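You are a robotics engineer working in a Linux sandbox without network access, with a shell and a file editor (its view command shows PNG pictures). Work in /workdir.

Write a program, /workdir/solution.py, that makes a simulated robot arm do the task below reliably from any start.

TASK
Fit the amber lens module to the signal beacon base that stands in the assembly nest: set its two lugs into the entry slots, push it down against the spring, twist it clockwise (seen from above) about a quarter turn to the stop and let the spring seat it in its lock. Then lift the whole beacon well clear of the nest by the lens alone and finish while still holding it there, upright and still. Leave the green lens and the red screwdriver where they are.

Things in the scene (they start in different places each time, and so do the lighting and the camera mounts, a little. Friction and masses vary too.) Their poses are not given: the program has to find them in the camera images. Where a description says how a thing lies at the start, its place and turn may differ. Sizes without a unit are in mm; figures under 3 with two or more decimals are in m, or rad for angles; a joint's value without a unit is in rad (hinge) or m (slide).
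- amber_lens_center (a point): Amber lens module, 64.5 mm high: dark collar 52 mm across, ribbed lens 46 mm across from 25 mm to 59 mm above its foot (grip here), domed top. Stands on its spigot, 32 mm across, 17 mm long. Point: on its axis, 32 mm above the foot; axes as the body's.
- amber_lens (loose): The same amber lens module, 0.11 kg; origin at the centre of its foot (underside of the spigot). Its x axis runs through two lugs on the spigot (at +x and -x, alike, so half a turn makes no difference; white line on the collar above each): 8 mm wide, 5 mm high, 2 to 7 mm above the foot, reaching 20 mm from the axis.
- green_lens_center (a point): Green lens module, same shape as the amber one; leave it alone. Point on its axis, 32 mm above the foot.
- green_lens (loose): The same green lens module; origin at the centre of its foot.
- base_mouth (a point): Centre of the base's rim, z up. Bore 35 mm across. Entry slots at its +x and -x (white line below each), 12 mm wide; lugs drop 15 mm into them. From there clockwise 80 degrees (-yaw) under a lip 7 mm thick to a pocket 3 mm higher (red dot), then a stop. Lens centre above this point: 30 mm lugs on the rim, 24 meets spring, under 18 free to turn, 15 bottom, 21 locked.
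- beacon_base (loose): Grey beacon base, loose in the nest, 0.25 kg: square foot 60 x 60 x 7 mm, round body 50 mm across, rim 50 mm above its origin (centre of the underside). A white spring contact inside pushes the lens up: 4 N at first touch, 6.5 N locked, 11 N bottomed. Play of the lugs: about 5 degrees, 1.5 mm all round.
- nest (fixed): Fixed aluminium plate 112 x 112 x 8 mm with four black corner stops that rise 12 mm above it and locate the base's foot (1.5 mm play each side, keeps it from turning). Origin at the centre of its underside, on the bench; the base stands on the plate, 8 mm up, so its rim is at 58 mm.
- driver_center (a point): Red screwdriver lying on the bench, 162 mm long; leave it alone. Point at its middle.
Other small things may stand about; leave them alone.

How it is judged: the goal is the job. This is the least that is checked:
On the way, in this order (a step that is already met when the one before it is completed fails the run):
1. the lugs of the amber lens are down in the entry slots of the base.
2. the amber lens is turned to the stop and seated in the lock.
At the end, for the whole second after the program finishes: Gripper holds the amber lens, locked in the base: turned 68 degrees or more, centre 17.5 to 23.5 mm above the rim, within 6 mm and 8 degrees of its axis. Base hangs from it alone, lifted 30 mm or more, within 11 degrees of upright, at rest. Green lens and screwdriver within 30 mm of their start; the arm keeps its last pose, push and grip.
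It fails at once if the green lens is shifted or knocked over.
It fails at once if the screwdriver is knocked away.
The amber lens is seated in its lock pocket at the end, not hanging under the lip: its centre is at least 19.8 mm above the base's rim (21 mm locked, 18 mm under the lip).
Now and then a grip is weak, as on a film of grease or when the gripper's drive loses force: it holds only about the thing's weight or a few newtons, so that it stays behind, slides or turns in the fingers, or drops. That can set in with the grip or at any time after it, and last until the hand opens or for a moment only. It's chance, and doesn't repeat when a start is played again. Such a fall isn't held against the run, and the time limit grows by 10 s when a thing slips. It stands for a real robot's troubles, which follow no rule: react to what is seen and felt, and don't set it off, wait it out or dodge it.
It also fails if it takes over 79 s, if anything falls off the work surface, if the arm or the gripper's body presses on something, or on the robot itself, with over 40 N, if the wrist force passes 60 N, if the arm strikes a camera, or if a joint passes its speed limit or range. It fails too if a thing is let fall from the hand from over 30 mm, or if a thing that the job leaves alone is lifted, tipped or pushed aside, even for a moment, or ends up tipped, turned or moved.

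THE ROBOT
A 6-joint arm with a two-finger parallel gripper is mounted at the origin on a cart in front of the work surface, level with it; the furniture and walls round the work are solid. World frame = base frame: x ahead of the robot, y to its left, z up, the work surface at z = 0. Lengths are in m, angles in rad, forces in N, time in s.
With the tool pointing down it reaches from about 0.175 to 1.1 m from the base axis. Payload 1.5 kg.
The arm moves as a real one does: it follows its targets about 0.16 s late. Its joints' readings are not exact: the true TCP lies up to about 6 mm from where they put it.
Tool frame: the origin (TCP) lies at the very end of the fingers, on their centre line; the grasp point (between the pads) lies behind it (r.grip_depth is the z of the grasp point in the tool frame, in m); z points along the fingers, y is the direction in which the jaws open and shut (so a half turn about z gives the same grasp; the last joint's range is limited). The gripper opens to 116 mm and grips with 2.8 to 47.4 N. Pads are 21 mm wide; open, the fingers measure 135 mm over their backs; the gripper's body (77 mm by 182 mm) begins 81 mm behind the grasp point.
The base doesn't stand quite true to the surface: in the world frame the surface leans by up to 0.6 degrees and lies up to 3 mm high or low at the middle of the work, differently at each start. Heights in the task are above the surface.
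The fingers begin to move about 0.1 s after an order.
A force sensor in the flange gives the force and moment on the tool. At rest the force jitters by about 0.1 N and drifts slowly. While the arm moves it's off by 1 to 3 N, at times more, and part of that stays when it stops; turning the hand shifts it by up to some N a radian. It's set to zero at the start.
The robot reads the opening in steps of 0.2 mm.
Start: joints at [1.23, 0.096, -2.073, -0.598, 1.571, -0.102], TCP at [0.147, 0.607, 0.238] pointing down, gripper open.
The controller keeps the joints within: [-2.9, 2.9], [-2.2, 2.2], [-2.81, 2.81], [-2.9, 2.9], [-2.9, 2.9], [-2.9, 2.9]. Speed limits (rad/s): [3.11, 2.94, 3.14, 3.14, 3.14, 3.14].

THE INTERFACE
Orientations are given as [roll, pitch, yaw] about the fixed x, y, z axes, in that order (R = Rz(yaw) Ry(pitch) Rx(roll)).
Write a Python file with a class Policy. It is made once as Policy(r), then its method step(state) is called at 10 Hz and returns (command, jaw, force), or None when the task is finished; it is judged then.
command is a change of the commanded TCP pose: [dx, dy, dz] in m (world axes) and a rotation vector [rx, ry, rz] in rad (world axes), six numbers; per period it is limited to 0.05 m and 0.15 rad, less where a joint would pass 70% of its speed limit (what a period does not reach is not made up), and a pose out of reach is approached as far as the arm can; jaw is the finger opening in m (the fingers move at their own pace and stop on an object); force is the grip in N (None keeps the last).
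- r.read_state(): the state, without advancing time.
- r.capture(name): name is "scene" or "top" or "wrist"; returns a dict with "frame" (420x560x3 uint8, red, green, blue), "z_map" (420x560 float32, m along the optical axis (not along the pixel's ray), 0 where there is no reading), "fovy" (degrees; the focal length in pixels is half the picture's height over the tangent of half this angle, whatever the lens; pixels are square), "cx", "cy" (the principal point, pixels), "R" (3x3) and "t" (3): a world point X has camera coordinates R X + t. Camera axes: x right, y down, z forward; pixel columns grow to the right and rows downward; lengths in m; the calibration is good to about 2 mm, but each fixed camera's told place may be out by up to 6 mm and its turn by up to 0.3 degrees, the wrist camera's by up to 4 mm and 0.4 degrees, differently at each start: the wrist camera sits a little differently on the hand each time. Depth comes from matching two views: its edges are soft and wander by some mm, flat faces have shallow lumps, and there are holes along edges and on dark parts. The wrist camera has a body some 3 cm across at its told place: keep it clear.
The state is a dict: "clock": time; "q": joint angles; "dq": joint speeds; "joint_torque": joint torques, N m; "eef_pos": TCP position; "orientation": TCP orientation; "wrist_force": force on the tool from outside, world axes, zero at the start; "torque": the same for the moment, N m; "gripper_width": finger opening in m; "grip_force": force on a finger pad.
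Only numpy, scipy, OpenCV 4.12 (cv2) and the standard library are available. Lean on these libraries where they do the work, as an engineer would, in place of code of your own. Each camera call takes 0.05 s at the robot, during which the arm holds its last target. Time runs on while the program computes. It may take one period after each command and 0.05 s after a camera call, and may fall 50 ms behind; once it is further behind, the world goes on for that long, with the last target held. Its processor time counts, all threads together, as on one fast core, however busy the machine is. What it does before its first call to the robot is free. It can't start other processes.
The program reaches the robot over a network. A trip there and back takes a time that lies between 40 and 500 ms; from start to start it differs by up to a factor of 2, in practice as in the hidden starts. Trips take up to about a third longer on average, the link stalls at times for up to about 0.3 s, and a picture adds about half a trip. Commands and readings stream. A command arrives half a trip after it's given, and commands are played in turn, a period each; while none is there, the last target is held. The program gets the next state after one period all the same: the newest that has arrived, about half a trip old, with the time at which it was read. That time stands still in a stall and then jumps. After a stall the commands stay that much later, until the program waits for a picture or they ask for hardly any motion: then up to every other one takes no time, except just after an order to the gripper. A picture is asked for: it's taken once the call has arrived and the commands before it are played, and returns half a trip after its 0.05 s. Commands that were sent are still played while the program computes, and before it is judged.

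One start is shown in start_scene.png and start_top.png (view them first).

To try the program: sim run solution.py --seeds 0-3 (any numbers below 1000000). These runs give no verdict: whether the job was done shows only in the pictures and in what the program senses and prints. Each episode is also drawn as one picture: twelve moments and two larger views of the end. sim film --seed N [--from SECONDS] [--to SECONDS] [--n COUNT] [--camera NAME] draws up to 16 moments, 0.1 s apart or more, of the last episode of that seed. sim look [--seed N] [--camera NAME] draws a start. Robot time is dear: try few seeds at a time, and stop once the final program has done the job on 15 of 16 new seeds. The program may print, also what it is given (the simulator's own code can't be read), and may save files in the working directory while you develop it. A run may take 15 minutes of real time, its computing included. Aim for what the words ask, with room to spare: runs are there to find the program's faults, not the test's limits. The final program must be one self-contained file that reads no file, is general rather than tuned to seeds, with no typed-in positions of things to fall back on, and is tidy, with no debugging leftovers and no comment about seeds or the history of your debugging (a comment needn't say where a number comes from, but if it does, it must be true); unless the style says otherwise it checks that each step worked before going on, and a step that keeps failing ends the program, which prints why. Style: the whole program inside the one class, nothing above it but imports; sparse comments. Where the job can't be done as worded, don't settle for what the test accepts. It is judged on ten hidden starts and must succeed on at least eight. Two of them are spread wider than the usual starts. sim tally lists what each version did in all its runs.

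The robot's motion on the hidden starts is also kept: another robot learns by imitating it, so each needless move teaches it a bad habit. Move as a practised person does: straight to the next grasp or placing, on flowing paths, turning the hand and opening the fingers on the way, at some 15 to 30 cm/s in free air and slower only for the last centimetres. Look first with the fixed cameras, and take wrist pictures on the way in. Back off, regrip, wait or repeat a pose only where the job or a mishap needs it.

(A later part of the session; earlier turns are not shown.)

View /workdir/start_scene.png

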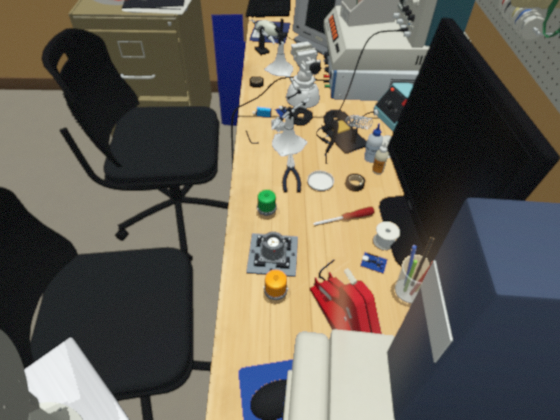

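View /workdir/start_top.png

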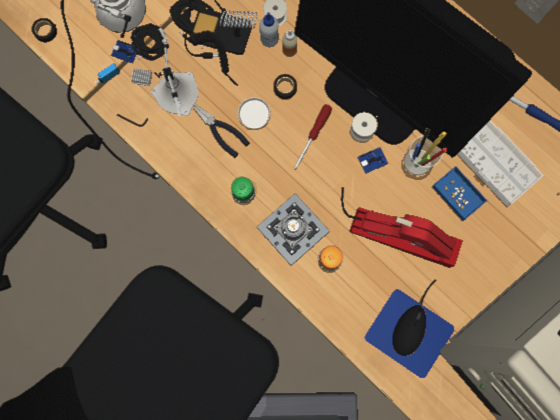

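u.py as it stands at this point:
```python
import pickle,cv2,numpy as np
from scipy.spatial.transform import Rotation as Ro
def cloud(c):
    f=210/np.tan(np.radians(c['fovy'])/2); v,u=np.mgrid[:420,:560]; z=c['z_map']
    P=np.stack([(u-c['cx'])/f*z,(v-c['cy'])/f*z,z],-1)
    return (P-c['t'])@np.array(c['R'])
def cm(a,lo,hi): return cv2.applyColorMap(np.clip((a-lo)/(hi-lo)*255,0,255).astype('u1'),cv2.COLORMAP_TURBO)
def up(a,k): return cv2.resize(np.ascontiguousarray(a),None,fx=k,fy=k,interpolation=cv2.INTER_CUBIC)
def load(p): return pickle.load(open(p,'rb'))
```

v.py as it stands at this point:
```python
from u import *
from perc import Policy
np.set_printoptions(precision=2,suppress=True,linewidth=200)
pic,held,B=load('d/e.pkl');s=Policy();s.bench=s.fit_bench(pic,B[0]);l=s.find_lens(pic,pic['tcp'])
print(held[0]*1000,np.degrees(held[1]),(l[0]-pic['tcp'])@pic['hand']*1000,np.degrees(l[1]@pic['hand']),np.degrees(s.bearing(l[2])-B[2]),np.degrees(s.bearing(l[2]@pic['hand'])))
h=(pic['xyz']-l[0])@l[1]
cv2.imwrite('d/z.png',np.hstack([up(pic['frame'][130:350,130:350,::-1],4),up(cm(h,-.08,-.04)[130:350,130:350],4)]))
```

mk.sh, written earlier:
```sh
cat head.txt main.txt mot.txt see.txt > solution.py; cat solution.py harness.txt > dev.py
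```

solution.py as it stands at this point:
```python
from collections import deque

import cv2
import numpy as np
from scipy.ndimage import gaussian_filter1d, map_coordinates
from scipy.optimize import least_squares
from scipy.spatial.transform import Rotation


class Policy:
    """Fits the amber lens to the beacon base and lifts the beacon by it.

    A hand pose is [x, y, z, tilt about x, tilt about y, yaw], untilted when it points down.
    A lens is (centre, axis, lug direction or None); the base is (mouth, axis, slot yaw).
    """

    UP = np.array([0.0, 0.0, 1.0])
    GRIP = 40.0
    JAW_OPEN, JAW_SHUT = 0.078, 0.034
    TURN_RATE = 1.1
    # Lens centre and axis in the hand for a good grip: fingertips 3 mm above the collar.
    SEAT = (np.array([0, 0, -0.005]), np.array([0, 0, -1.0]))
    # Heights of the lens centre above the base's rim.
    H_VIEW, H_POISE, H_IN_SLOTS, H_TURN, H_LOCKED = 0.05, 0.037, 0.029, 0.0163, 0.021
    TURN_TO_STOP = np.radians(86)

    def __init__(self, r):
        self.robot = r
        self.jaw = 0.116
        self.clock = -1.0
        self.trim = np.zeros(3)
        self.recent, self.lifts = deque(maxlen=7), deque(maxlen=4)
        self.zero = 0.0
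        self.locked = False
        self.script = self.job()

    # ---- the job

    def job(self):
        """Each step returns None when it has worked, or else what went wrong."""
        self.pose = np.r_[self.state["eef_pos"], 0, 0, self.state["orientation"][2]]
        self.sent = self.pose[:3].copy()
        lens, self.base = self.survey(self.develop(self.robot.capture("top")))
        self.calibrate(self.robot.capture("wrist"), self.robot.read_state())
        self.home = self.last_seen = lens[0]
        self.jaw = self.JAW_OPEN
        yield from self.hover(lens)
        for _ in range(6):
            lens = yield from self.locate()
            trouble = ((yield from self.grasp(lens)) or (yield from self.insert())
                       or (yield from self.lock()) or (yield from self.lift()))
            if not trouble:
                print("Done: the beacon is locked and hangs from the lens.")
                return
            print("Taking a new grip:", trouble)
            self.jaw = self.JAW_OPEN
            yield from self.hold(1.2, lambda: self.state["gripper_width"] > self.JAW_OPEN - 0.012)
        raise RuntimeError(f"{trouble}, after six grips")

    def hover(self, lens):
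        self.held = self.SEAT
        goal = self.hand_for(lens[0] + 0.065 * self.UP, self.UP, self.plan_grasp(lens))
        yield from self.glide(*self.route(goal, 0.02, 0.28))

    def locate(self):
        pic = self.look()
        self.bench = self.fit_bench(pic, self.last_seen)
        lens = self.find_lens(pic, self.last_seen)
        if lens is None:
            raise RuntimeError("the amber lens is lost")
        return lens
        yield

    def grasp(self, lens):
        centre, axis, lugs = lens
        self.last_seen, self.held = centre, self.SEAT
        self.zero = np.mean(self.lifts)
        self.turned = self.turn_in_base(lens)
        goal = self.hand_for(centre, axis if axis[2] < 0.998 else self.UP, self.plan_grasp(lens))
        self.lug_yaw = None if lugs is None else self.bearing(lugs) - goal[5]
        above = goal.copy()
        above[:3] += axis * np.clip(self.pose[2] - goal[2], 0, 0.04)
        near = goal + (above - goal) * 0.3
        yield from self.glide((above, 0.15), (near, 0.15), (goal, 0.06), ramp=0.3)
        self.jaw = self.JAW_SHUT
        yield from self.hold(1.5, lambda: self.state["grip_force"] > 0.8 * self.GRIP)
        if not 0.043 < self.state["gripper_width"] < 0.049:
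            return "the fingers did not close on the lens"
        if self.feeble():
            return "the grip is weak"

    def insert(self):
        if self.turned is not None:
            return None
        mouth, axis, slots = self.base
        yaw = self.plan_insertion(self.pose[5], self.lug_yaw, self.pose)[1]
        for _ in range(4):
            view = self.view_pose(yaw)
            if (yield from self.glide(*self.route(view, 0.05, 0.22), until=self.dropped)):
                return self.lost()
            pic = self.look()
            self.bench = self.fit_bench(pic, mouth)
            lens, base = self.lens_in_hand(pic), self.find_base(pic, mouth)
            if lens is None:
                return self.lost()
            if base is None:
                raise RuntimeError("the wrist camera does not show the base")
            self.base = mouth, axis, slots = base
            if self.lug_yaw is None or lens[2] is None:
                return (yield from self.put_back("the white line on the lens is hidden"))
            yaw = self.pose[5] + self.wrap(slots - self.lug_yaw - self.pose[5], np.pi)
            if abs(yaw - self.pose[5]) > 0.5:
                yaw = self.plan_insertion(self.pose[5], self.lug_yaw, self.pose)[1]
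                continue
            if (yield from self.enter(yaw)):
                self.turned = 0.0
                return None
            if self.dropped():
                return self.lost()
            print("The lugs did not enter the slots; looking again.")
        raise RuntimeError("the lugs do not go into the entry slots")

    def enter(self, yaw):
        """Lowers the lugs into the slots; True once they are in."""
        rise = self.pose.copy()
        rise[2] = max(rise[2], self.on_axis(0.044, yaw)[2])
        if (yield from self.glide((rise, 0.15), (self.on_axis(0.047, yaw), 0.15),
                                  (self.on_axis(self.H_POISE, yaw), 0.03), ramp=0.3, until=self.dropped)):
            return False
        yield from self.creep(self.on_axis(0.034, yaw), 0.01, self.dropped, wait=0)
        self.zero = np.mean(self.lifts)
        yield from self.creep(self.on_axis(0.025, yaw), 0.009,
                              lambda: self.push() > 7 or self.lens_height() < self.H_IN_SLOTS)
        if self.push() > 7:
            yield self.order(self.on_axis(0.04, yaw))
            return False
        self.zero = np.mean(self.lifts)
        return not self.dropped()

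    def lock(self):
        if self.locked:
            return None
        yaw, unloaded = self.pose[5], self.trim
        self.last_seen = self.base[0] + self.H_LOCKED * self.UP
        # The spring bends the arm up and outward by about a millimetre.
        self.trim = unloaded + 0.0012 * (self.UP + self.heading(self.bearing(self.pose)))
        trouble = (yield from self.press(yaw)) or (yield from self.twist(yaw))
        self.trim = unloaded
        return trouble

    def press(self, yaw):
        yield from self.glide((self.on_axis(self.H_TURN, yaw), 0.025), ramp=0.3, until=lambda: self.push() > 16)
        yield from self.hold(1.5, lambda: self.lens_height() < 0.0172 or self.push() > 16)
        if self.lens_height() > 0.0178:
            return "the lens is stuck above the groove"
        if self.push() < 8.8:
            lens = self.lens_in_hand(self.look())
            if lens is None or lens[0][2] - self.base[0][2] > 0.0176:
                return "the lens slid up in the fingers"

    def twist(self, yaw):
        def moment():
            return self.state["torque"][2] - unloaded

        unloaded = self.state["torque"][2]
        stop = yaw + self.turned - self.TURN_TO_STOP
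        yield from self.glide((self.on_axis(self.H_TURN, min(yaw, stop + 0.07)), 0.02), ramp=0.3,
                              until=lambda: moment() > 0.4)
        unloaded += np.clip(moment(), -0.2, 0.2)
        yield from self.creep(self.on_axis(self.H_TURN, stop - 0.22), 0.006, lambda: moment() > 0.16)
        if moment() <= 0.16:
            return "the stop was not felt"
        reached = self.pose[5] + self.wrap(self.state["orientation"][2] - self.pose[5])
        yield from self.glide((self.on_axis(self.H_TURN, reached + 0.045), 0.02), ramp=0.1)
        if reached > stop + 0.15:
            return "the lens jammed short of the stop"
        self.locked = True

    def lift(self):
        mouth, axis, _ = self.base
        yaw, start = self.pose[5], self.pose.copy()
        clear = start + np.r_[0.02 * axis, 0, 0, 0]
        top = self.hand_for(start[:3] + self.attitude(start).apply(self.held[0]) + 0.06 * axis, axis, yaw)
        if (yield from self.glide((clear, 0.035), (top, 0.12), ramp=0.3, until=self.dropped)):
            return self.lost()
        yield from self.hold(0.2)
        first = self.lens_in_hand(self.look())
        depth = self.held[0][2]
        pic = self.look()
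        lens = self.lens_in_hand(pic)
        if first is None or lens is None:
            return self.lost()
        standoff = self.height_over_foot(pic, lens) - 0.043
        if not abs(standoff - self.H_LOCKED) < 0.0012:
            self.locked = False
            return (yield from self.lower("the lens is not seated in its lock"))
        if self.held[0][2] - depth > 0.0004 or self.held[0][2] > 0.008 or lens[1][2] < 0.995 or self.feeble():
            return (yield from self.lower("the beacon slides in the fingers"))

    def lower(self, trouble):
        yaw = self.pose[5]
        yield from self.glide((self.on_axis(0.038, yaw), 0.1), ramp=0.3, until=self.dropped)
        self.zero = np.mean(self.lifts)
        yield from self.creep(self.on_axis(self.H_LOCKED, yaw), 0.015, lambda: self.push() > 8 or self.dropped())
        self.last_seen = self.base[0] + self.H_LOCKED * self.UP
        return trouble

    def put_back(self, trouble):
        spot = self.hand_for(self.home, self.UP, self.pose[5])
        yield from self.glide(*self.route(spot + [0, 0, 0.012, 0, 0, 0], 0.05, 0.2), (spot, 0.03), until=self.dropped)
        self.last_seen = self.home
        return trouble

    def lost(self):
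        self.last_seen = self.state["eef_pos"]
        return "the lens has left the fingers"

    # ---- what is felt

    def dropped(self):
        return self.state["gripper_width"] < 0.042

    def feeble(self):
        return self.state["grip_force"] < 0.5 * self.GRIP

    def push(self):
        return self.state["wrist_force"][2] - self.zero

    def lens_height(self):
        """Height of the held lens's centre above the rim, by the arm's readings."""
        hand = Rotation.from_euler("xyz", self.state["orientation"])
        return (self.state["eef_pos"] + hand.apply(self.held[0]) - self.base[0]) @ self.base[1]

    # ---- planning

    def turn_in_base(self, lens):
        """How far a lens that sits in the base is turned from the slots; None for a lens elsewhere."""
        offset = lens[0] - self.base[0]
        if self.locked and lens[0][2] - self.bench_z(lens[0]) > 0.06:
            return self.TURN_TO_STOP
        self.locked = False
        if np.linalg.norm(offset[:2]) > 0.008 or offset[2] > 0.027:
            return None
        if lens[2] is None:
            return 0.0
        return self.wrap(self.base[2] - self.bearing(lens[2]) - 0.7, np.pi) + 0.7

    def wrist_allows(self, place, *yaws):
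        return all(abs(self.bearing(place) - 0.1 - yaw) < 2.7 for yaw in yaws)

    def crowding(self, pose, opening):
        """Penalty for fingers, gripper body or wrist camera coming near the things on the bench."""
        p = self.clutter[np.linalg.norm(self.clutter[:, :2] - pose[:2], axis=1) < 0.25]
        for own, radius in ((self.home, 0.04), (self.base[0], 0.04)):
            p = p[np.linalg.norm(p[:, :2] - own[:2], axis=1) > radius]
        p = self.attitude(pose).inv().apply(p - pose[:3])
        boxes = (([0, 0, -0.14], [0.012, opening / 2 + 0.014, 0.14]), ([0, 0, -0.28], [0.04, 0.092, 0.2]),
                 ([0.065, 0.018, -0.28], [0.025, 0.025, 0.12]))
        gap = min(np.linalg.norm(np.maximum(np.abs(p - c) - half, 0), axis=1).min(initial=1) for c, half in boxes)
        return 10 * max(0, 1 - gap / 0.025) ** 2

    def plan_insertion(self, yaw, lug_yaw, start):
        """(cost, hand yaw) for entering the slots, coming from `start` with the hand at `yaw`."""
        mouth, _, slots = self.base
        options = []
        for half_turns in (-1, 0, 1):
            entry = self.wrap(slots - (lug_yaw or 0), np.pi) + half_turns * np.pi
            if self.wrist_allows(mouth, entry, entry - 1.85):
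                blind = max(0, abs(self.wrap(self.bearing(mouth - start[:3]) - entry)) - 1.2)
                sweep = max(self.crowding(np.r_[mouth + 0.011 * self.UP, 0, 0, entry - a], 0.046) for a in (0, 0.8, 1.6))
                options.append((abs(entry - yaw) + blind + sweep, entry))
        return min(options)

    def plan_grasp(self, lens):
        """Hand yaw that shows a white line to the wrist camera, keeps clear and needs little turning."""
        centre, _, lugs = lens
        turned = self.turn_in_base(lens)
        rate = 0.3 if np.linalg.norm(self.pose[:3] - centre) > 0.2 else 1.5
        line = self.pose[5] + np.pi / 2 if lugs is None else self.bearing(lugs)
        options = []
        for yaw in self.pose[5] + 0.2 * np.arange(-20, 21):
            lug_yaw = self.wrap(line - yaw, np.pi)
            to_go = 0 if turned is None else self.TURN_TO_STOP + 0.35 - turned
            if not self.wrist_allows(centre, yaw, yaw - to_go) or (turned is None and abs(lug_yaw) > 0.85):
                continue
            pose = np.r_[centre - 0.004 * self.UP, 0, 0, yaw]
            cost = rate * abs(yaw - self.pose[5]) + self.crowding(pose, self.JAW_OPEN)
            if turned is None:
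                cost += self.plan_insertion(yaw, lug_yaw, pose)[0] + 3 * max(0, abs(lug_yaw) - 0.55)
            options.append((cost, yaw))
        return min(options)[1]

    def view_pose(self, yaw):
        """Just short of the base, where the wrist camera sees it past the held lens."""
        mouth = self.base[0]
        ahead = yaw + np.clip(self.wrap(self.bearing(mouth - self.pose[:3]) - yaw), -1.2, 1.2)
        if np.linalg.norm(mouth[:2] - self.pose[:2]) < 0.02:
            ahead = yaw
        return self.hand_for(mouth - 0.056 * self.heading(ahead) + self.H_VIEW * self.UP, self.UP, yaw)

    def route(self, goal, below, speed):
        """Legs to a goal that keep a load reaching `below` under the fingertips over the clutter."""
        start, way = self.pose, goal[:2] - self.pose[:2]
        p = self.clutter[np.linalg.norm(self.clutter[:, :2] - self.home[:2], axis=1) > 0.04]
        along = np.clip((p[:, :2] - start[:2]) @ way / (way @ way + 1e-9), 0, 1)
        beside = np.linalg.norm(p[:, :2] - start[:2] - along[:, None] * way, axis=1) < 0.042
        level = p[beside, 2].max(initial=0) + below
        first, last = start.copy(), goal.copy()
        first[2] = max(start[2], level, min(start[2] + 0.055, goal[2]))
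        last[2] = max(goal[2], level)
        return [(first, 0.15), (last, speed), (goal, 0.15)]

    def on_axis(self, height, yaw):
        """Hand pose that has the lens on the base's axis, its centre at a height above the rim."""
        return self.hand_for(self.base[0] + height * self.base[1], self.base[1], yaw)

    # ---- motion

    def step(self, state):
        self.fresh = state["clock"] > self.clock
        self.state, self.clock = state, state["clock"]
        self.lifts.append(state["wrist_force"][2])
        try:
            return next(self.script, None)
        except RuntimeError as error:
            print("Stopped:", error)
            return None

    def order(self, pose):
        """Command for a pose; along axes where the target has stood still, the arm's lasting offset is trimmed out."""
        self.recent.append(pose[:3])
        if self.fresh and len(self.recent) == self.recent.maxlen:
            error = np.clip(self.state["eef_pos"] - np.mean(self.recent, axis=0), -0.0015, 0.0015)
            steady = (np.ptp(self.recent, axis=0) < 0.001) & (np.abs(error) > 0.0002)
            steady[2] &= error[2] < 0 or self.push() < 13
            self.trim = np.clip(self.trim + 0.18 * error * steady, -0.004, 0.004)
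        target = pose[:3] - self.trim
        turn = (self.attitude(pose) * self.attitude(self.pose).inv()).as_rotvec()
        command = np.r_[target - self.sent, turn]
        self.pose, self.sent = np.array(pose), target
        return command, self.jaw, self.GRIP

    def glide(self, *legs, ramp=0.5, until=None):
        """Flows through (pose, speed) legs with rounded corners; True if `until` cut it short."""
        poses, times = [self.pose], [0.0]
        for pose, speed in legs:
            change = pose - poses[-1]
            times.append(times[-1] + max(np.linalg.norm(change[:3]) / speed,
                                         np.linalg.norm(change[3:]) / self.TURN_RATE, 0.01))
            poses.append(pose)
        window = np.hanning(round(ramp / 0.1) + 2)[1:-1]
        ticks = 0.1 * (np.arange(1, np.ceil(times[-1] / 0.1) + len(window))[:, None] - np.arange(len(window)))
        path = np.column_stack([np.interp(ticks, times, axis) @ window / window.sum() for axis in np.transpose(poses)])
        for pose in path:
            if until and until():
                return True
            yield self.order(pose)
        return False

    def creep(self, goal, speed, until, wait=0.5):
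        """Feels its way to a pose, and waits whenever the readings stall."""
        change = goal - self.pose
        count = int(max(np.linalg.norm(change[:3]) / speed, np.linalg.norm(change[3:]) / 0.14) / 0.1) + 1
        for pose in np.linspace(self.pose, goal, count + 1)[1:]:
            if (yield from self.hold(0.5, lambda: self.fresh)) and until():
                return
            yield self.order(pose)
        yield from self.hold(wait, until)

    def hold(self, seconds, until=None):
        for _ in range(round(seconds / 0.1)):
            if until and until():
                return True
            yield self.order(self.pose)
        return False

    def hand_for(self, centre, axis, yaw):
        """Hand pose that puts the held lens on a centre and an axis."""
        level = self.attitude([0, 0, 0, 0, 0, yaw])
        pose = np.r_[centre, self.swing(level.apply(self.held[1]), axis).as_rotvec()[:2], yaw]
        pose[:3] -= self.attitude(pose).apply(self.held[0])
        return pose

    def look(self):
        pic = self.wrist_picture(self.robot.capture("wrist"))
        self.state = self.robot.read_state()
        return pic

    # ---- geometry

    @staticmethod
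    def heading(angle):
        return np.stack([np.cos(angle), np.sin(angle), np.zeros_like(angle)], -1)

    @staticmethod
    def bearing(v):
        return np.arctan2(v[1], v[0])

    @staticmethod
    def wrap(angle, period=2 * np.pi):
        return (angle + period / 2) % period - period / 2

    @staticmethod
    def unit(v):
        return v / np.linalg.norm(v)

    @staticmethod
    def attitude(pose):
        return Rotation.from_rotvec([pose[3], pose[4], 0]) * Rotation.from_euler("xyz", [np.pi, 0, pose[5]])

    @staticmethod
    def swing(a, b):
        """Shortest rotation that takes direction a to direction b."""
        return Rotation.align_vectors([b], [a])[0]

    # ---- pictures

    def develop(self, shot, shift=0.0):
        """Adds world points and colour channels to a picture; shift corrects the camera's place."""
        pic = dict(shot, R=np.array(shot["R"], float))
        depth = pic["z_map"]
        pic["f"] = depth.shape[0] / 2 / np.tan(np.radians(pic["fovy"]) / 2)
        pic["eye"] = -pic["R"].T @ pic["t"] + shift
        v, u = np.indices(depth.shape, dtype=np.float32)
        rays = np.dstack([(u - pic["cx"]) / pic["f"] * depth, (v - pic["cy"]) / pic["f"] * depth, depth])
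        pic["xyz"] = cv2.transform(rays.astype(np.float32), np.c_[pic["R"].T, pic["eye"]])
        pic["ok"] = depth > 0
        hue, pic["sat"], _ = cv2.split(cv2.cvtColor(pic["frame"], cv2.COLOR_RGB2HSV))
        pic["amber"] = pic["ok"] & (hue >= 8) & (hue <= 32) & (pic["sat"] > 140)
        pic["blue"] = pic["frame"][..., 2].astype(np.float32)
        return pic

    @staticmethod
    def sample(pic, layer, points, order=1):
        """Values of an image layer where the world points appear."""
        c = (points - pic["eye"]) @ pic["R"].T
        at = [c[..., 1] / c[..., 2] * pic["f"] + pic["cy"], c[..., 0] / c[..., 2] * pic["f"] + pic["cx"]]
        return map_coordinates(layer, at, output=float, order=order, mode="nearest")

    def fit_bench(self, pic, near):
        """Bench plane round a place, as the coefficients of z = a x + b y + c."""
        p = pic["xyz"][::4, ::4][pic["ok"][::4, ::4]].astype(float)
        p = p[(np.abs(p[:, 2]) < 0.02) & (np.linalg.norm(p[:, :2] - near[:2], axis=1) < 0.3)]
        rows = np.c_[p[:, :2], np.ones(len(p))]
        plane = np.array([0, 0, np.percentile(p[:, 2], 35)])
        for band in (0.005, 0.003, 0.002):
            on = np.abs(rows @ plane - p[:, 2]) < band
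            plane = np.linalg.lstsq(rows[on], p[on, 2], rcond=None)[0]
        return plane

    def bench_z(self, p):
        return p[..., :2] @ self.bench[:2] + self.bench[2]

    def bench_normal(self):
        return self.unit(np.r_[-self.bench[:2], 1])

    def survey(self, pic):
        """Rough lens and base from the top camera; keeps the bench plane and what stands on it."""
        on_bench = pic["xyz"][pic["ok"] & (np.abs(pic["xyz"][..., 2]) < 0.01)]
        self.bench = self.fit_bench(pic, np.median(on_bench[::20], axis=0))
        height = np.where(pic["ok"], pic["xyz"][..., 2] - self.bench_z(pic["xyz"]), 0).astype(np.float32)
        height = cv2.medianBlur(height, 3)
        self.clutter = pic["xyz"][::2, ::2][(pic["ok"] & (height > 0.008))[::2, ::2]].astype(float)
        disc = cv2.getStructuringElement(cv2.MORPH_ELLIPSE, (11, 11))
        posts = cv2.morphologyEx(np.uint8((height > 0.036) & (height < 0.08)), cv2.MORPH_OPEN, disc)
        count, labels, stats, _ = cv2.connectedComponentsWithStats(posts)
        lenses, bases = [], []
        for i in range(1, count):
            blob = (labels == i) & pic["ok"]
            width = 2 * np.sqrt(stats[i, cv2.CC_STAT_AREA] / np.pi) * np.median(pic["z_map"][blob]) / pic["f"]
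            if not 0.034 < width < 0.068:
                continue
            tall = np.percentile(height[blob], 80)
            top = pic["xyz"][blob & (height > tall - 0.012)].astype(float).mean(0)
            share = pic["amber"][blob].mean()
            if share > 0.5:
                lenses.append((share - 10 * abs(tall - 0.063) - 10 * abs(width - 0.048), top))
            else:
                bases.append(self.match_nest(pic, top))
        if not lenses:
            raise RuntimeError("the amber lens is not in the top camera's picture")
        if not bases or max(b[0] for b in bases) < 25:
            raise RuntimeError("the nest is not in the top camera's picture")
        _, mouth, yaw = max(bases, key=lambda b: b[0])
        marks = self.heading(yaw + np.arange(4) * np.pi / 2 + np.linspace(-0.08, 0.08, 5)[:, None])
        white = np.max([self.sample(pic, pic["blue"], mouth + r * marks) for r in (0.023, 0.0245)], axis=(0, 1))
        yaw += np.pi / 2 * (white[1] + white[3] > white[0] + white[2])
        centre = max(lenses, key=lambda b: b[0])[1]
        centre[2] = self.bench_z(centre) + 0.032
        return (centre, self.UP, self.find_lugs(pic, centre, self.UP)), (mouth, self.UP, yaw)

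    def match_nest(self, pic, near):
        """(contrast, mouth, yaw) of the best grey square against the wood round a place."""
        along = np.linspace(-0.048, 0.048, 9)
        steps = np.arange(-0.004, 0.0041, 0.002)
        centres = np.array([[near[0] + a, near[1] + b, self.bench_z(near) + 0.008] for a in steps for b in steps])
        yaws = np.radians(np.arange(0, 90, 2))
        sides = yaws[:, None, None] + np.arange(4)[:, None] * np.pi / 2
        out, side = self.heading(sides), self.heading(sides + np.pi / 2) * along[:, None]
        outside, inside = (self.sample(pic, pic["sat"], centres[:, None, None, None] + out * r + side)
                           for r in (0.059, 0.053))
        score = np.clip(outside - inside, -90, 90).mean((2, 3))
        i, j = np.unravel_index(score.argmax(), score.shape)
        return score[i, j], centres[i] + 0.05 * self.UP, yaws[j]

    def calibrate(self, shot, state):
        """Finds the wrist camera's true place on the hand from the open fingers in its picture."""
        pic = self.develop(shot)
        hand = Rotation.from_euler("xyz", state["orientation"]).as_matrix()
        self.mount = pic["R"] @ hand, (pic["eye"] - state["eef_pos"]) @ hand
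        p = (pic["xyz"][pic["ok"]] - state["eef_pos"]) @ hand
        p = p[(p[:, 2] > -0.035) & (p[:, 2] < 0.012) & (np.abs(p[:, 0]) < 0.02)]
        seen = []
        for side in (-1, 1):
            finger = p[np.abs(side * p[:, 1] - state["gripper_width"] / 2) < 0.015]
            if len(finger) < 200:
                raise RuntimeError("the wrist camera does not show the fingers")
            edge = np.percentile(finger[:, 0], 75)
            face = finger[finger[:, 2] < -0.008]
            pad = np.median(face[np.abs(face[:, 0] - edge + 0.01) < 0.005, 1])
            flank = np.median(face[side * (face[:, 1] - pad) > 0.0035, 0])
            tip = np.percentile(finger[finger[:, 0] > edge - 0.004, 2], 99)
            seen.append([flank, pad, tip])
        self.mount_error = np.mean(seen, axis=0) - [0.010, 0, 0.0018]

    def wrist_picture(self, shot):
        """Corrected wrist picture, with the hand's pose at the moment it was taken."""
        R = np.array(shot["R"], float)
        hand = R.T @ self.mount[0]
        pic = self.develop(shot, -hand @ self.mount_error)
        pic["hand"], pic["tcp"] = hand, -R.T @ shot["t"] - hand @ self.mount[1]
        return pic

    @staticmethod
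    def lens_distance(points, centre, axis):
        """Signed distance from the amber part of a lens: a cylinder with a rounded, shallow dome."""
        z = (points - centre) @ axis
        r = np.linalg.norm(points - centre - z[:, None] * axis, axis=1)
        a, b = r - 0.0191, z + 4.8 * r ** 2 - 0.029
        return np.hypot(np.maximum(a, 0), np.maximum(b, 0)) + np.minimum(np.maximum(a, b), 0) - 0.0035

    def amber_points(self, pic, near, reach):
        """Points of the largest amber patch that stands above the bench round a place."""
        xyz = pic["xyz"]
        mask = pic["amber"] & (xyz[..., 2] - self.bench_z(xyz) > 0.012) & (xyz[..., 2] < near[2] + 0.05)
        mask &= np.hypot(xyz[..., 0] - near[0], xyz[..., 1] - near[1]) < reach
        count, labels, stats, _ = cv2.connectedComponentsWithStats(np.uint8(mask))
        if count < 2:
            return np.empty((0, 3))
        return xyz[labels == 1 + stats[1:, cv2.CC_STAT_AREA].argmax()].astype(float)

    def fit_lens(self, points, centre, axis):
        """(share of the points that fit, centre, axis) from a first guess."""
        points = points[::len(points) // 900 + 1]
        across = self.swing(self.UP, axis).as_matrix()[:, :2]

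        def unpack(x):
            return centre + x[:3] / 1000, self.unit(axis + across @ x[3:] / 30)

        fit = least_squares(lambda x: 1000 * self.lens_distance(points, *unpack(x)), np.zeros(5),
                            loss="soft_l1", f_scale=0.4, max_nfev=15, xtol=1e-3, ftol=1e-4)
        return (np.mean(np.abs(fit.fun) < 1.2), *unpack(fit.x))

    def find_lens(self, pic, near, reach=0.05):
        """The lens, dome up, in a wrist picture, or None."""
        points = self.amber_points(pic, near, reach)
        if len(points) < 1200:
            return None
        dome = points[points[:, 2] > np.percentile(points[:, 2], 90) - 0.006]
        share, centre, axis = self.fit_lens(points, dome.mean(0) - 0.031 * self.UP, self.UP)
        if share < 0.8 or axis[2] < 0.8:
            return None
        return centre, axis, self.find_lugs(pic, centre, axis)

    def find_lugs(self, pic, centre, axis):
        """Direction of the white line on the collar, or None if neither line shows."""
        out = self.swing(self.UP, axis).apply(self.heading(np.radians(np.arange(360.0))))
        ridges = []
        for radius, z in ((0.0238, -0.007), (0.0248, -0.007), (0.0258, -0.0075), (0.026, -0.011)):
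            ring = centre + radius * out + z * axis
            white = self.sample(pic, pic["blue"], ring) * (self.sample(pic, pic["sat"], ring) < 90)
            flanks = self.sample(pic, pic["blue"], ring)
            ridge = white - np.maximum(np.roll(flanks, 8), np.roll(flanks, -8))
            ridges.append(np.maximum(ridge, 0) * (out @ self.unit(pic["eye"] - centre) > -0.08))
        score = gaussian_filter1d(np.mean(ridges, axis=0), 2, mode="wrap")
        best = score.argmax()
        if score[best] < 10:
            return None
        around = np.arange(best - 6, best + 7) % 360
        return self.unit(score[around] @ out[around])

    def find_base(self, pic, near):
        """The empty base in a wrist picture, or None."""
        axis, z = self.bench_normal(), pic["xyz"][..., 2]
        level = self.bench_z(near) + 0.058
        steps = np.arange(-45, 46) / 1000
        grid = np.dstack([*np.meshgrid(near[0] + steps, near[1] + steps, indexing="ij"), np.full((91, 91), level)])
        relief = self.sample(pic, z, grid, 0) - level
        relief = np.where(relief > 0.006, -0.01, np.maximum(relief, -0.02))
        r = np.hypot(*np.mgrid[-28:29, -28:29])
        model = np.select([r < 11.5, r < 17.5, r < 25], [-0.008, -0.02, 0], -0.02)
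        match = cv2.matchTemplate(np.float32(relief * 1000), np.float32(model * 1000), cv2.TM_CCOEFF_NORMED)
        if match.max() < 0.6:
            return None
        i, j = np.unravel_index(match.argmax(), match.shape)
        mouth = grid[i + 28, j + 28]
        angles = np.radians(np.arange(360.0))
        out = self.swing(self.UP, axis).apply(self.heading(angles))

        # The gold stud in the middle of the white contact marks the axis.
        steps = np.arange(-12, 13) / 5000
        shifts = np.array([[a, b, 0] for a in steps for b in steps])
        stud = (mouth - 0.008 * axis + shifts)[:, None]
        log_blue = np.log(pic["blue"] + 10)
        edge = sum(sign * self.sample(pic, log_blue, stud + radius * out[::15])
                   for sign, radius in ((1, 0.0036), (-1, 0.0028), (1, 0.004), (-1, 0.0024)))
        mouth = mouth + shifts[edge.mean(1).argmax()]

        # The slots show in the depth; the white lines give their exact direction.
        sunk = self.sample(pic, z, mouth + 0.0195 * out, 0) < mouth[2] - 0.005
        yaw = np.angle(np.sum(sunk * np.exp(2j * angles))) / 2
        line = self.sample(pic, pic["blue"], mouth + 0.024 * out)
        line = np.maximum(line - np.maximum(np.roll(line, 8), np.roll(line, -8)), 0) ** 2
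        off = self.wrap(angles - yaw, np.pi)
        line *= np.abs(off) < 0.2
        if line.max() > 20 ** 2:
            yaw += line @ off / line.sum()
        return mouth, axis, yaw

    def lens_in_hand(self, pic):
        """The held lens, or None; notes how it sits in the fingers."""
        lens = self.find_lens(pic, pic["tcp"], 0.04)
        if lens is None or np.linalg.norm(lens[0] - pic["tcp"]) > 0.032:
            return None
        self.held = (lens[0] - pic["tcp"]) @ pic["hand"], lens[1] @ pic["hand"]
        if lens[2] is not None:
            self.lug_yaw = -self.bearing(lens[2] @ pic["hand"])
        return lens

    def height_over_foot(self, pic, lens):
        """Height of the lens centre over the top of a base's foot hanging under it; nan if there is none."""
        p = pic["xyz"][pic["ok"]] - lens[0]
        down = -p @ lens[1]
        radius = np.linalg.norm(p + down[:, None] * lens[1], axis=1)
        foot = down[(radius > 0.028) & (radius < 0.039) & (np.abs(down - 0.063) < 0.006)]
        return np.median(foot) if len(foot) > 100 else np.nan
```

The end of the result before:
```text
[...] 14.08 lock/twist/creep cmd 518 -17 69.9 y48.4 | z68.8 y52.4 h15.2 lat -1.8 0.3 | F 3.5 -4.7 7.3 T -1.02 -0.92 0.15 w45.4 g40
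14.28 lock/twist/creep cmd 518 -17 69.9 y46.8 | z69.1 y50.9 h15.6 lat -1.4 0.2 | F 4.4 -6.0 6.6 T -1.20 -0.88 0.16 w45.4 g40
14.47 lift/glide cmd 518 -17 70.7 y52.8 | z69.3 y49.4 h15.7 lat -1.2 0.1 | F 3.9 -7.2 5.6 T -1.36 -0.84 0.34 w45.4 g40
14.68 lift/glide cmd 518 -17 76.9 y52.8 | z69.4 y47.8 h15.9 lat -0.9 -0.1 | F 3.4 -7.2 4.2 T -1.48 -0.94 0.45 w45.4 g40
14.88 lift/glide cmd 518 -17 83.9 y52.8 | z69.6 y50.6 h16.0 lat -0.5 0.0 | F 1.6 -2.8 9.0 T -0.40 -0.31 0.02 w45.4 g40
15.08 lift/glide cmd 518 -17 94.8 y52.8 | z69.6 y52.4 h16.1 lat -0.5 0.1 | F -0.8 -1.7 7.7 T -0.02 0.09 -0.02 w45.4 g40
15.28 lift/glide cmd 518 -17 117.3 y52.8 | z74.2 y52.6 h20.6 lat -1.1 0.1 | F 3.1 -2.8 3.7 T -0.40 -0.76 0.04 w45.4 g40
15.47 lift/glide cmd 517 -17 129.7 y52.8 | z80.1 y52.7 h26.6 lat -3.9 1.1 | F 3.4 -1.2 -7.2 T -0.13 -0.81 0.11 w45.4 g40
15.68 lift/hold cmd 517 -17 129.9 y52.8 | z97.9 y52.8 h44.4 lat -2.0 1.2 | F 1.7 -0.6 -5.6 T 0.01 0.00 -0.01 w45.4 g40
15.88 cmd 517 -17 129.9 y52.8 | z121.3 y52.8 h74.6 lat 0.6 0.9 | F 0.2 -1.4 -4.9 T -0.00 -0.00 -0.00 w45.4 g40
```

```bash
cd /workdir; cat > v.py <<'E'
from u import *
np.set_printoptions(precision=1,suppress=True,linewidth=200)
pics,log=load('d/r22123.pkl');q0=None
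for w,st,p,h,lat,j in log:
  if 8.9<st['clock']<15.3:
    if q0 is None:q0=st['q']
    print('%.1f'%st['clock'],(st['q']-q0)[:5]*1000,st['joint_torque'][:5],(st['eef_pos']-p[:3])*1000,st['wrist_force'])
E
python3 v.py
```

```text
8.9 [0. 0. 0. 0. 0.] [ -8.3 -38.2   6.7  -4.4   0.6] [ 6.3 15.1 11.2] [-4.7 -0.5 -1.7]
9.0 [-17.4  -4.9 -13.6  -9.8   1.8] [ -4.2 -33.9   8.1  -4.4   0.7] [1.2 5.4 9.5] [-5.9 -1.1 -0.7]
9.1 [-26.2  -5.2 -20.5 -18.1   3. ] [ -5.  -19.    7.7  -4.5   0.6] [-1.1  0.5  8.9] [-4.5 -0.3 -0.6]
9.2 [-28.2  -4.3 -22.4 -26.1   3.6] [-8.3 -3.2  5.9 -4.2  0.6] [-0.5 -0.6  9.9] [-4.4 -0.6 -1.6]
9.3 [-28.2   1.1 -22.6 -31.9   3.7] [ -7.2 -10.2   5.2  -4.3   0.6] [-0.3 -0.6  8.5] [-4.8 -0.6 -1. ]
9.4 [-28.2   6.7 -23.2 -34.9   3.8] [ -6.7 -14.7   5.7  -4.3   0.6] [-1.  -0.5  6.3] [-5.1 -0.3 -1. ]
9.5 [-28.2   9.6 -23.8 -36.6   3.8] [ -6.4 -12.    5.7  -4.4   0.6] [-1.5 -0.5  5.5] [-5.  -0.9 -0.7]
9.6 [-28.2  11.5 -23.9 -38.7   3.8] [ -6.  -10.4   5.4  -4.3   0.6] [-1.5 -0.5  5.5] [-4.9 -0.6 -0.8]
9.7 [-28.2  13.9 -24.  -40.9   3.8] [ -5.2 -10.8   5.3  -4.4   0.6] [-1.5 -0.5  5.4] [-4.  -0.6  0. ]
9.8 [-28.2  16.4 -24.1 -43.1   3.8] [ -4.3 -11.2   5.4  -4.4   0.6] [-1.5 -0.5  5.1] [-5.  -0.4 -1.4]
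9.9 [-28.2  18.8 -24.1 -45.2   3.8] [ -3.2 -11.2   5.7  -4.4   0.6] [-1.5 -0.5  4.9] [-4.7 -1.  -1.3]
10.0 [-28.2  21.1 -24.1 -47.2   3.8] [ -2.  -11.2   6.4  -4.3   0.6] [-1.5 -0.5  4.7] [-4.8 -0.4 -1. ]
10.1 [-28.2  23.5 -24.1 -49.2   3.8] [ -0.5 -11.3   7.4  -4.3   0.6] [-1.5 -0.5  4.5] [-4.1 -0.8 -1.7]
10.2 [-28.2  25.9 -24.1 -51.1   3.8] [  1.2 -11.3   8.7  -4.4   0.6] [-1.5 -0.5  4.3] [-4.4 -0.6 -1.1]
10.3 [-28.2  28.2 -24.1 -53.    3.8] [  3.  -11.4  10.2  -4.3   0.6] [-1.6 -0.5  4.1] [-4.  -0.5 -1.9]
10.4 [-28.2  30.6 -24.1 -55.1   3.8] [  5.1 -11.4  12.   -4.3   0.6] [-1.5 -0.5  3.6] [-4.6 -0.4 -0.8]
10.5 [-28.2  33.  -24.1 -57.    3.8] [  7.4 -11.4  14.1  -4.3   0.6] [-1.6 -0.5  4.4] [-4.2 -0.3 -1.3]
10.6 [-28.2  35.4 -24.1 -58.9   3.8] [  9.9 -11.4  16.5  -4.3   0.5] [-1.6 -0.6  5.8] [-4.1 -0.5 -1.1]
10.7 [-28.1  37.7 -24.1 -60.7   3.8] [ 10.8 -11.6  19.2  -4.3   0.6] [-1.7 -0.5  6.9] [-3.5  0.3 -1. ]
10.8 [-27.1  40.1 -23.8 -63.4   3.7] [  9.5 -10.6  19.   -4.1   0.6] [-1.3  0.   7.3] [-4.4 -1.4  1. ]
10.9 [-26.3  42.6 -23.  -67.3   3.7] [ 9.5 -8.6 18.3 -4.   0.6] [-0.4  0.4  7.1] [-5.  -1.4  1.7]
11.0 [-25.7  46.4 -22.6 -71.5   3.7] [ 9.6 -8.2 18.5 -4.1  0.6] [0.  0.7 5.6] [-5.1 -1.5  1.6]
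11.1 [-25.4  51.6 -22.  -76.9   3.6] [ 9.8 -8.8 17.9 -3.8  0.6] [0.6 0.9 3.7] [-6.9 -1.3  4.9]
11.2 [-25.3  56.8 -21.4 -81.5   3.5] [ 10.7 -10.1  17.7  -3.7   0.6] [1.  0.8 1.6] [-7.6 -1.7  7.1]
11.3 [-25.3  60.6 -20.9 -85.1   3.5] [ 10.6 -10.7  17.4  -3.6   0.6] [1.4 0.8 0.1] [-8.1 -1.9  8.3]
11.4 [-25.3  62.5 -20.6 -86.8   3.5] [10.2 -9.8 17.3 -3.6  0.6] [ 1.5  0.8 -0.6] [-7.9 -1.8  8.5]
11.5 [-25.3  62.9 -20.5 -87.4   3.5] [ 9.5 -8.7 17.2 -3.6  0.6] [ 1.5  0.8 -0.6] [-8.3 -2.3  8.5]
11.6 [-25.3  62.9 -20.5 -87.5   3.5] [ 8.8 -9.2 16.8 -3.7  0.6] [ 1.3  0.9 -0.7] [-8.5 -2.2  8.3]
11.7 [-25.3  62.9 -20.5 -87.6   3.4] [  8.1 -10.2  16.1  -3.7   0.6] [ 1.2  0.9 -0.6] [-8.  -2.6  8.5]
11.8 [-25.3  62.9 -20.4 -88.    3.3] [  7.4 -11.7  15.4  -3.6   0.6] [ 1.2  0.9 -0.6] [-7.3 -3.6  8.3]
11.9 [-25.3  62.9 -20.4 -88.    3.4] [  6.8 -13.5  14.8  -3.7   0.5] [ 1.1  0.9 -0.6] [-7.5 -2.4  7.9]
12.0 [-25.3  62.9 -20.5 -88.    3.5] [  6.1 -15.2  14.3  -3.6   0.5] [ 0.9  1.  -0.6] [-7.3 -1.6  6.6]
12.1 [-25.3  62.9 -20.5 -88.    3.5] [  5.4 -17.   13.8  -3.6   0.5] [ 0.7  1.1 -0.6] [-6.5 -0.8  3. ]
12.2 [-25.3  63.  -20.6 -87.9   3.7] [  4.7 -18.7  13.3  -3.6   0.5] [ 0.5  1.2 -0.7] [-3.6 -0.2 -1. ]
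12.3 [-25.3  63.  -20.6 -87.7   3.7] [  4.  -20.3  12.7  -3.7   0.4] [ 0.3  1.2 -0.8] [-6.   0.3 -2.6]
12.4 [-25.3  63.  -20.6 -87.7   3.7] [  3.3 -21.8  12.3  -3.6   0.3] [ 0.2  1.2 -0.8] [-6.6  1.  -3.2]
12.5 [-25.3  63.1 -20.7 -87.7   3.6] [  2.6 -23.2  11.9  -3.6   0.3] [ 0.   1.3 -0.8] [-5.2 -1.  -4.5]
12.6 [-25.3  63.1 -20.6 -87.7   3.6] [  1.8 -24.6  11.7  -3.6   0.2] [-0.1  1.3 -0.8] [-5.7 -0.4 -2.8]
12.7 [-25.3  63.1 -20.7 -87.7   3.6] [  0.9 -25.8  11.5  -3.5   0.2] [-0.1  1.3 -0.8] [-5.4  0.6 -2.7]
12.8 [-25.3  63.1 -20.7 -87.7   3.5] [  0.1 -26.9  11.5  -3.5   0.2] [-0.1  1.3 -0.8] [-6.6  1.8 -2.2]
12.9 [-25.3  63.  -20.6 -87.7   3.5] [ -0.8 -27.9  11.6  -3.4   0.1] [-0.1  1.3 -0.8] [-7.1  1.2 -2.5]
13.0 [-25.3  63.1 -20.6 -87.7   3.6] [ -1.6 -28.9  11.8  -3.3   0.1] [-0.1  1.3 -0.8] [-5.6  1.6 -2.8]
13.1 [-25.3  63.  -20.6 -87.7   3.6] [ -2.6 -29.9  11.9  -3.2   0. ] [-0.1  1.3 -0.8] [-6.1  1.6 -1.6]
13.2 [-25.3  63.  -20.6 -87.7   3.6] [ -3.4 -31.1  12.   -3.   -0. ] [-0.1  1.4 -0.8] [-6.7  1.4 -1.5]
13.3 [-25.3  63.  -20.6 -87.7   3.5] [ -9.3 -40.6   9.9  -2.5  -0.2] [-0.1  1.3 -0.7] [-6.4  2.1  0. ]
13.4 [-25.8  62.8 -20.7 -87.7   3.6] [-11.2 -46.6   7.7  -1.9  -0.3] [-0.1  1.1 -0.6] [-6.2  2.6 -2.4]
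13.5 [-27.5  60.9 -20.6 -87.3   3.8] [-11.1 -44.5   5.5  -1.7  -0.5] [0.2 0.  0.4] [-6.7  4.5 -1. ]
13.6 [-29.4  58.6 -21.2 -86.5   3.9] [-10.9 -42.4   5.5  -1.3  -0.8] [ 0.2 -1.   1.5] [-4.3  5.  -0.5]
13.7 [-30.8  56.9 -22.1 -86.1   4.1] [-11.8 -41.3   5.   -1.   -1.1] [-0.2 -1.8  2. ] [-3.9  5.9 -0.1]
13.8 [-32.   56.1 -23.  -84.4   3.1] [-10.6 -42.9   5.5  -1.2  -0.9] [-1.  -2.6  1.8] [-2.4  5.1 -1. ]
13.9 [-32.7  55.8 -23.3 -84.3   3.1] [-11.2 -42.7   5.   -0.9  -1. ] [-1.2 -3.1  1.8] [-2.4  5.7 -2. ]
14.0 [-33.   55.7 -23.6 -84.4   2.8] [-10.8 -41.9   4.9  -0.8  -1.1] [-1.4 -3.3  1.8] [-3.3  4.5 -1.8]
14.1 [-33.1  55.7 -23.7 -84.4   2.2] [-10.1 -39.4   4.6  -0.8  -1. ] [-1.4 -3.4  1.7] [-2.4  4.9 -1.6]
14.2 [-33.1  55.7 -23.7 -84.4   1.8] [ -8.5 -35.6   4.5  -1.   -0.8] [-1.5 -3.5  1.7] [-2.5  4.4 -1.4]
14.3 [-33.1  55.7 -23.7 -84.4   1.5] [ -6.5 -30.1   4.9  -1.2  -0.7] [-1.5 -3.6  1.7] [-2.7  4.6 -0.8]
14.4 [-33.1  55.7 -23.7 -84.4   1.5] [ -4.1 -23.1   5.7  -1.4  -0.6] [-1.5 -3.6  1.7] [-2.6  3.5 -0.9]
14.5 [-33.1  55.7 -23.8 -84.4   1.5] [ -1.2 -14.5   6.9  -1.7  -0.5] [-1.6 -3.6  1.7] [-3.2  3.6 -1.2]
14.6 [-33.1  55.9 -23.7 -84.4   1.7] [ 2.1 -8.3  8.4 -2.1 -0.4] [-1.5 -3.5  1.6] [-4.5  5.6  4. ]
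14.7 [-33.1  57.2 -23.6 -84.6   1.8] [ 4.5 -8.2  9.7 -2.4 -0.4] [-1.7 -3.4  0.9] [-2.5  5.6  6.4]
14.8 [-33.   58.5 -23.6 -84.6   1.9] [ 5.7 -7.9 10.6 -2.5 -0.4] [-2.  -3.3  0.1] [-4.   5.9  7.3]
14.9 [-33.   59.4 -23.6 -84.6   2. ] [ 6.9 -7.2 11.6 -2.7 -0.4] [-2.2 -3.3 -0.4] [-4.5  6.9  8.6]
15.0 [-33.   60.3 -23.6 -84.6   2.1] [ 8.1 -6.8 12.5 -2.8 -0.4] [-2.4 -3.2 -0.9] [-4.8  7.9  9.6]
15.1 [-33.   61.1 -23.6 -84.7   2.3] [ 8.1 -6.3 13.4 -3.  -0.5] [-2.5 -3.1 -1.4] [-5.1  7.9 11.3]
15.2 [-32.4  61.7 -23.5 -85.7   2.1] [ 7.7 -5.6 14.4 -2.5 -0.6] [-2.4 -2.9 -1.6] [-5.3  6.1 12.4]
```

```bash
cd /workdir; python3 - <<'E'
exec(open('ed.py').read()) if False else None
open('ed.py','w').write('''
def sub(s,a,b):
    assert a in s,a
    return s.replace(a,b)
def between(s,a,b,new):
    i=s.index(a);j=s.index(b,i);return s[:i]+new+s[j:]
''')
exec(open('ed.py').read())
s=open('mot.txt').read()
s=between(s,"    def order(","    def glide(",'''    def order(self, pose):
        turn = (self.attitude(pose) * self.attitude(self.pose).inv()).as_rotvec()
        command = np.r_[pose[:3] - self.pose[:3], turn]
        self.pose = np.array(pose)
        return command, self.jaw, self.GRIP

''')
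open('mot.txt','w').write(s)
s=open('main.txt').read()
s=sub(s,"        self.trim = np.zeros(3)\n        self.recent, self.lifts = deque(maxlen=7), deque(maxlen=4)","        self.lifts = deque(maxlen=4)")
s=sub(s,"        self.sent = self.pose[:3].copy()\n","")
s=between(s,"    def lock(","    def lift(",'''    def lock(self):
        if self.locked:
            return None
        self.last_seen = self.base[0] + self.H_LOCKED * self.UP
        return (yield from self.press()) or (yield from self.twist())

    def press(self):
        # The spring's load bends the arm up and outward; the target leans against that.
        lean = 0.0035 * self.pose[:2] @ self.pose[:2] * (self.UP + 0.7 * self.heading(self.bearing(self.pose)))
        goal = self.on_axis(self.H_TURN, self.pose[5]) - np.r_[lean, 0, 0, 0]
        for _ in range(3):
            yield from self.glide((goal, 0.025), ramp=0.3, until=lambda: self.push() > 16)
            if (yield from self.hold(0.6, lambda: self.lens_height() < 0.0171 or self.push() > 16)):
                break
            goal[2] -= min(self.lens_height() - self.H_TURN + 0.0004, 0.0025)
        if self.lens_height() > 0.0178:
            return "the lens is stuck above the groove"
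        yield from self.hold(0.2, lambda: self.push() > 9.3)
        if self.push() <= 9.3:
            lens = self.lens_in_hand(self.look())
            if lens is None or lens[0][2] - self.base[0][2] > 0.0174:
                return "the lens slid up in the fingers"

    def twist(self):
        def moment():
            return self.state["torque"][2] - unloaded

        def turned_to(yaw):
            return self.on_axis(self.H_TURN, yaw) + lean

        unloaded = self.state["torque"][2]
        lean = self.pose - self.on_axis(self.H_TURN, self.pose[5])
        stop = self.pose[5] + self.turned - self.TURN_TO_STOP
        yield from self.glide((turned_to(min(self.pose[5], stop + 0.04)), 0.02), ramp=0.3, until=lambda: moment() > 0.4)
        unloaded += np.clip(moment(), -0.2, 0.15)
        yield from self.creep(turned_to(stop - 0.22), 0.006, lambda: moment() > 0.16)
        if moment() <= 0.16:
            return "the stop was not felt"
        reached = self.pose[5] + self.wrap(self.state["orientation"][2] - self.pose[5])
        yield from self.glide((turned_to(reached + 0.045), 0.02), ramp=0.1)
        if reached > stop + 0.15:
            return "the lens jammed short of the stop"
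        self.locked = True

''')
open('main.txt','w').write(s)
E
sh mk.sh; cp dev.py t1.py; cat >> t1.py <<'E'
_H=Policy
class Policy(_H):
    def enter(s,yaw):
        B=s.base
        for dx,dy,dw in ((0,0,0),(2.2,0,0),(0,2.2,0),(0,-3,0),(-3,0,0),(0,4.2,0),(0,0,8),(0,0,-14)):
            s.base=(B[0]+np.array([dx,dy,0])/1000,B[1],B[2]);n=len(s.log)
            ok=yield from super().enter(yaw+np.radians(dw))
            yield from s.glide((s.on_axis(.04,yaw),.05),ramp=.2)
            l=min(s.log[n:],key=lambda l:abs(l[3]-.0325))
            print(dx,dy,dw,ok,'lat',(l[4]*1000).round(1),'minh %.1f'%(1000*min(l[3] for l in s.log[n:])),'maxF %.1f'%max(l[1]['wrist_force'][2]-s.zero for l in s.log[n:]))
            s.base=B
            yield from s.glide((s.view_pose(yaw),.15));pic=s.look();s.lens_in_hand(pic);b=s.find_base(pic,B[0]);print('   base moved',((b[0]-B[0])*1000).round(1),np.degrees(s.wrap(b[2]-B[2],np.pi)).round(1));B=b
            yaw=s.pose[5]+s.wrap(B[2]-s.lug_yaw-s.pose[5],np.pi)
        s.base=B
        return (yield from super().enter(yaw))
E
sim run t1.py --seeds 4
```

```text
seed 4: ran (48.4 s, 0.21 s of it while the program computed)
  peaks (forces smoothed over 0.04 s; joint_speed as a share of its limit): {'wrist_N': 12.5, 'joint_speed': 0.35}
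  printed:
    tag 55659
      7.1 held [-0.8  0.1 -2.9] [-0.   0.3] 26
    0 0 0 True lat [ 1.3  0.4 -0. ] minh 25.9 maxF 0.3
      11.3 held [-0.8  0.3 -3. ] [ 0.1 -0.1] 27
       base moved [-0.2 -0.6 -0. ] 0.1
    2.2 0 0 True lat [ 1.3  0.4 -0. ] minh 26.3 maxF 0.9
      15.1 held [-0.7  0.2 -2.9] [-0.2  0.3] 27
       base moved [0. 0. 0.] -0.1
    0 2.2 0 True lat [-0.   0.6 -0. ] minh 26.2 maxF 0.4
      18.9 held [-0.7  0.1 -2.9] [-0.3  0. ] 27
       base moved [-0.2  0.4  0. ] 0.3
    0 -3 0 True lat [ 0.5  0.5 -0. ] minh 28.4 maxF 10.8
      22.8 held [-0.9  0.2 -2.9] [0.3 0.2] 27
       base moved [ 0.  -0.2  0. ] 0.0
    -3 0 0 True lat [ 0.2  0.5 -0. ] minh 26.4 maxF 3.0
      26.8 held [-0.7  0.3 -2.9] [-0.2 -0. ] 27
       base moved [-1.4  0.4  0. ] 0.4
    0 4.2 0 False lat [ 0.3  0.4 -0. ] minh 28.2 maxF 9.7
      30.7 held [-0.7  0.2 -2.9] [-0.3  0. ] 27
       base moved [0.6 0.6 0. ] 0.1
    0 0 8 True lat [ 1.   0.5 -0. ] minh 26.7 maxF 1.5
      34.6 held [-0.7  0.2 -2.9] [-0.3 -0.2] 27
       base moved [ 0.2 -0.2 -0. ] 0.7
    0 0 -14 True lat [ 0.8  0.4 -0. ] minh 28.5 maxF 11.1
      38.6 held [-0.8  0.1 -2.9] [-0.   0.1] 27
       base moved [ 0.  0. -0.] -0.2
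      42.5 held [-0.8  0.2 -3. ] [ 0.  -0.2] 27
      46.7 held [-0.8  0.3 -2.9] [-0.1 -0.2] 27
      47.0 held [-0.8  0.2 -2.9] [0.1 0.3] 27
      standoff 20.96 tilt 0.5 up 54
    Done: the beacon is locked and hangs from the lens.
      min grip 40.0
seed 4 drawn, picture: /workdir/pics/film_16_4.png
1 run
```

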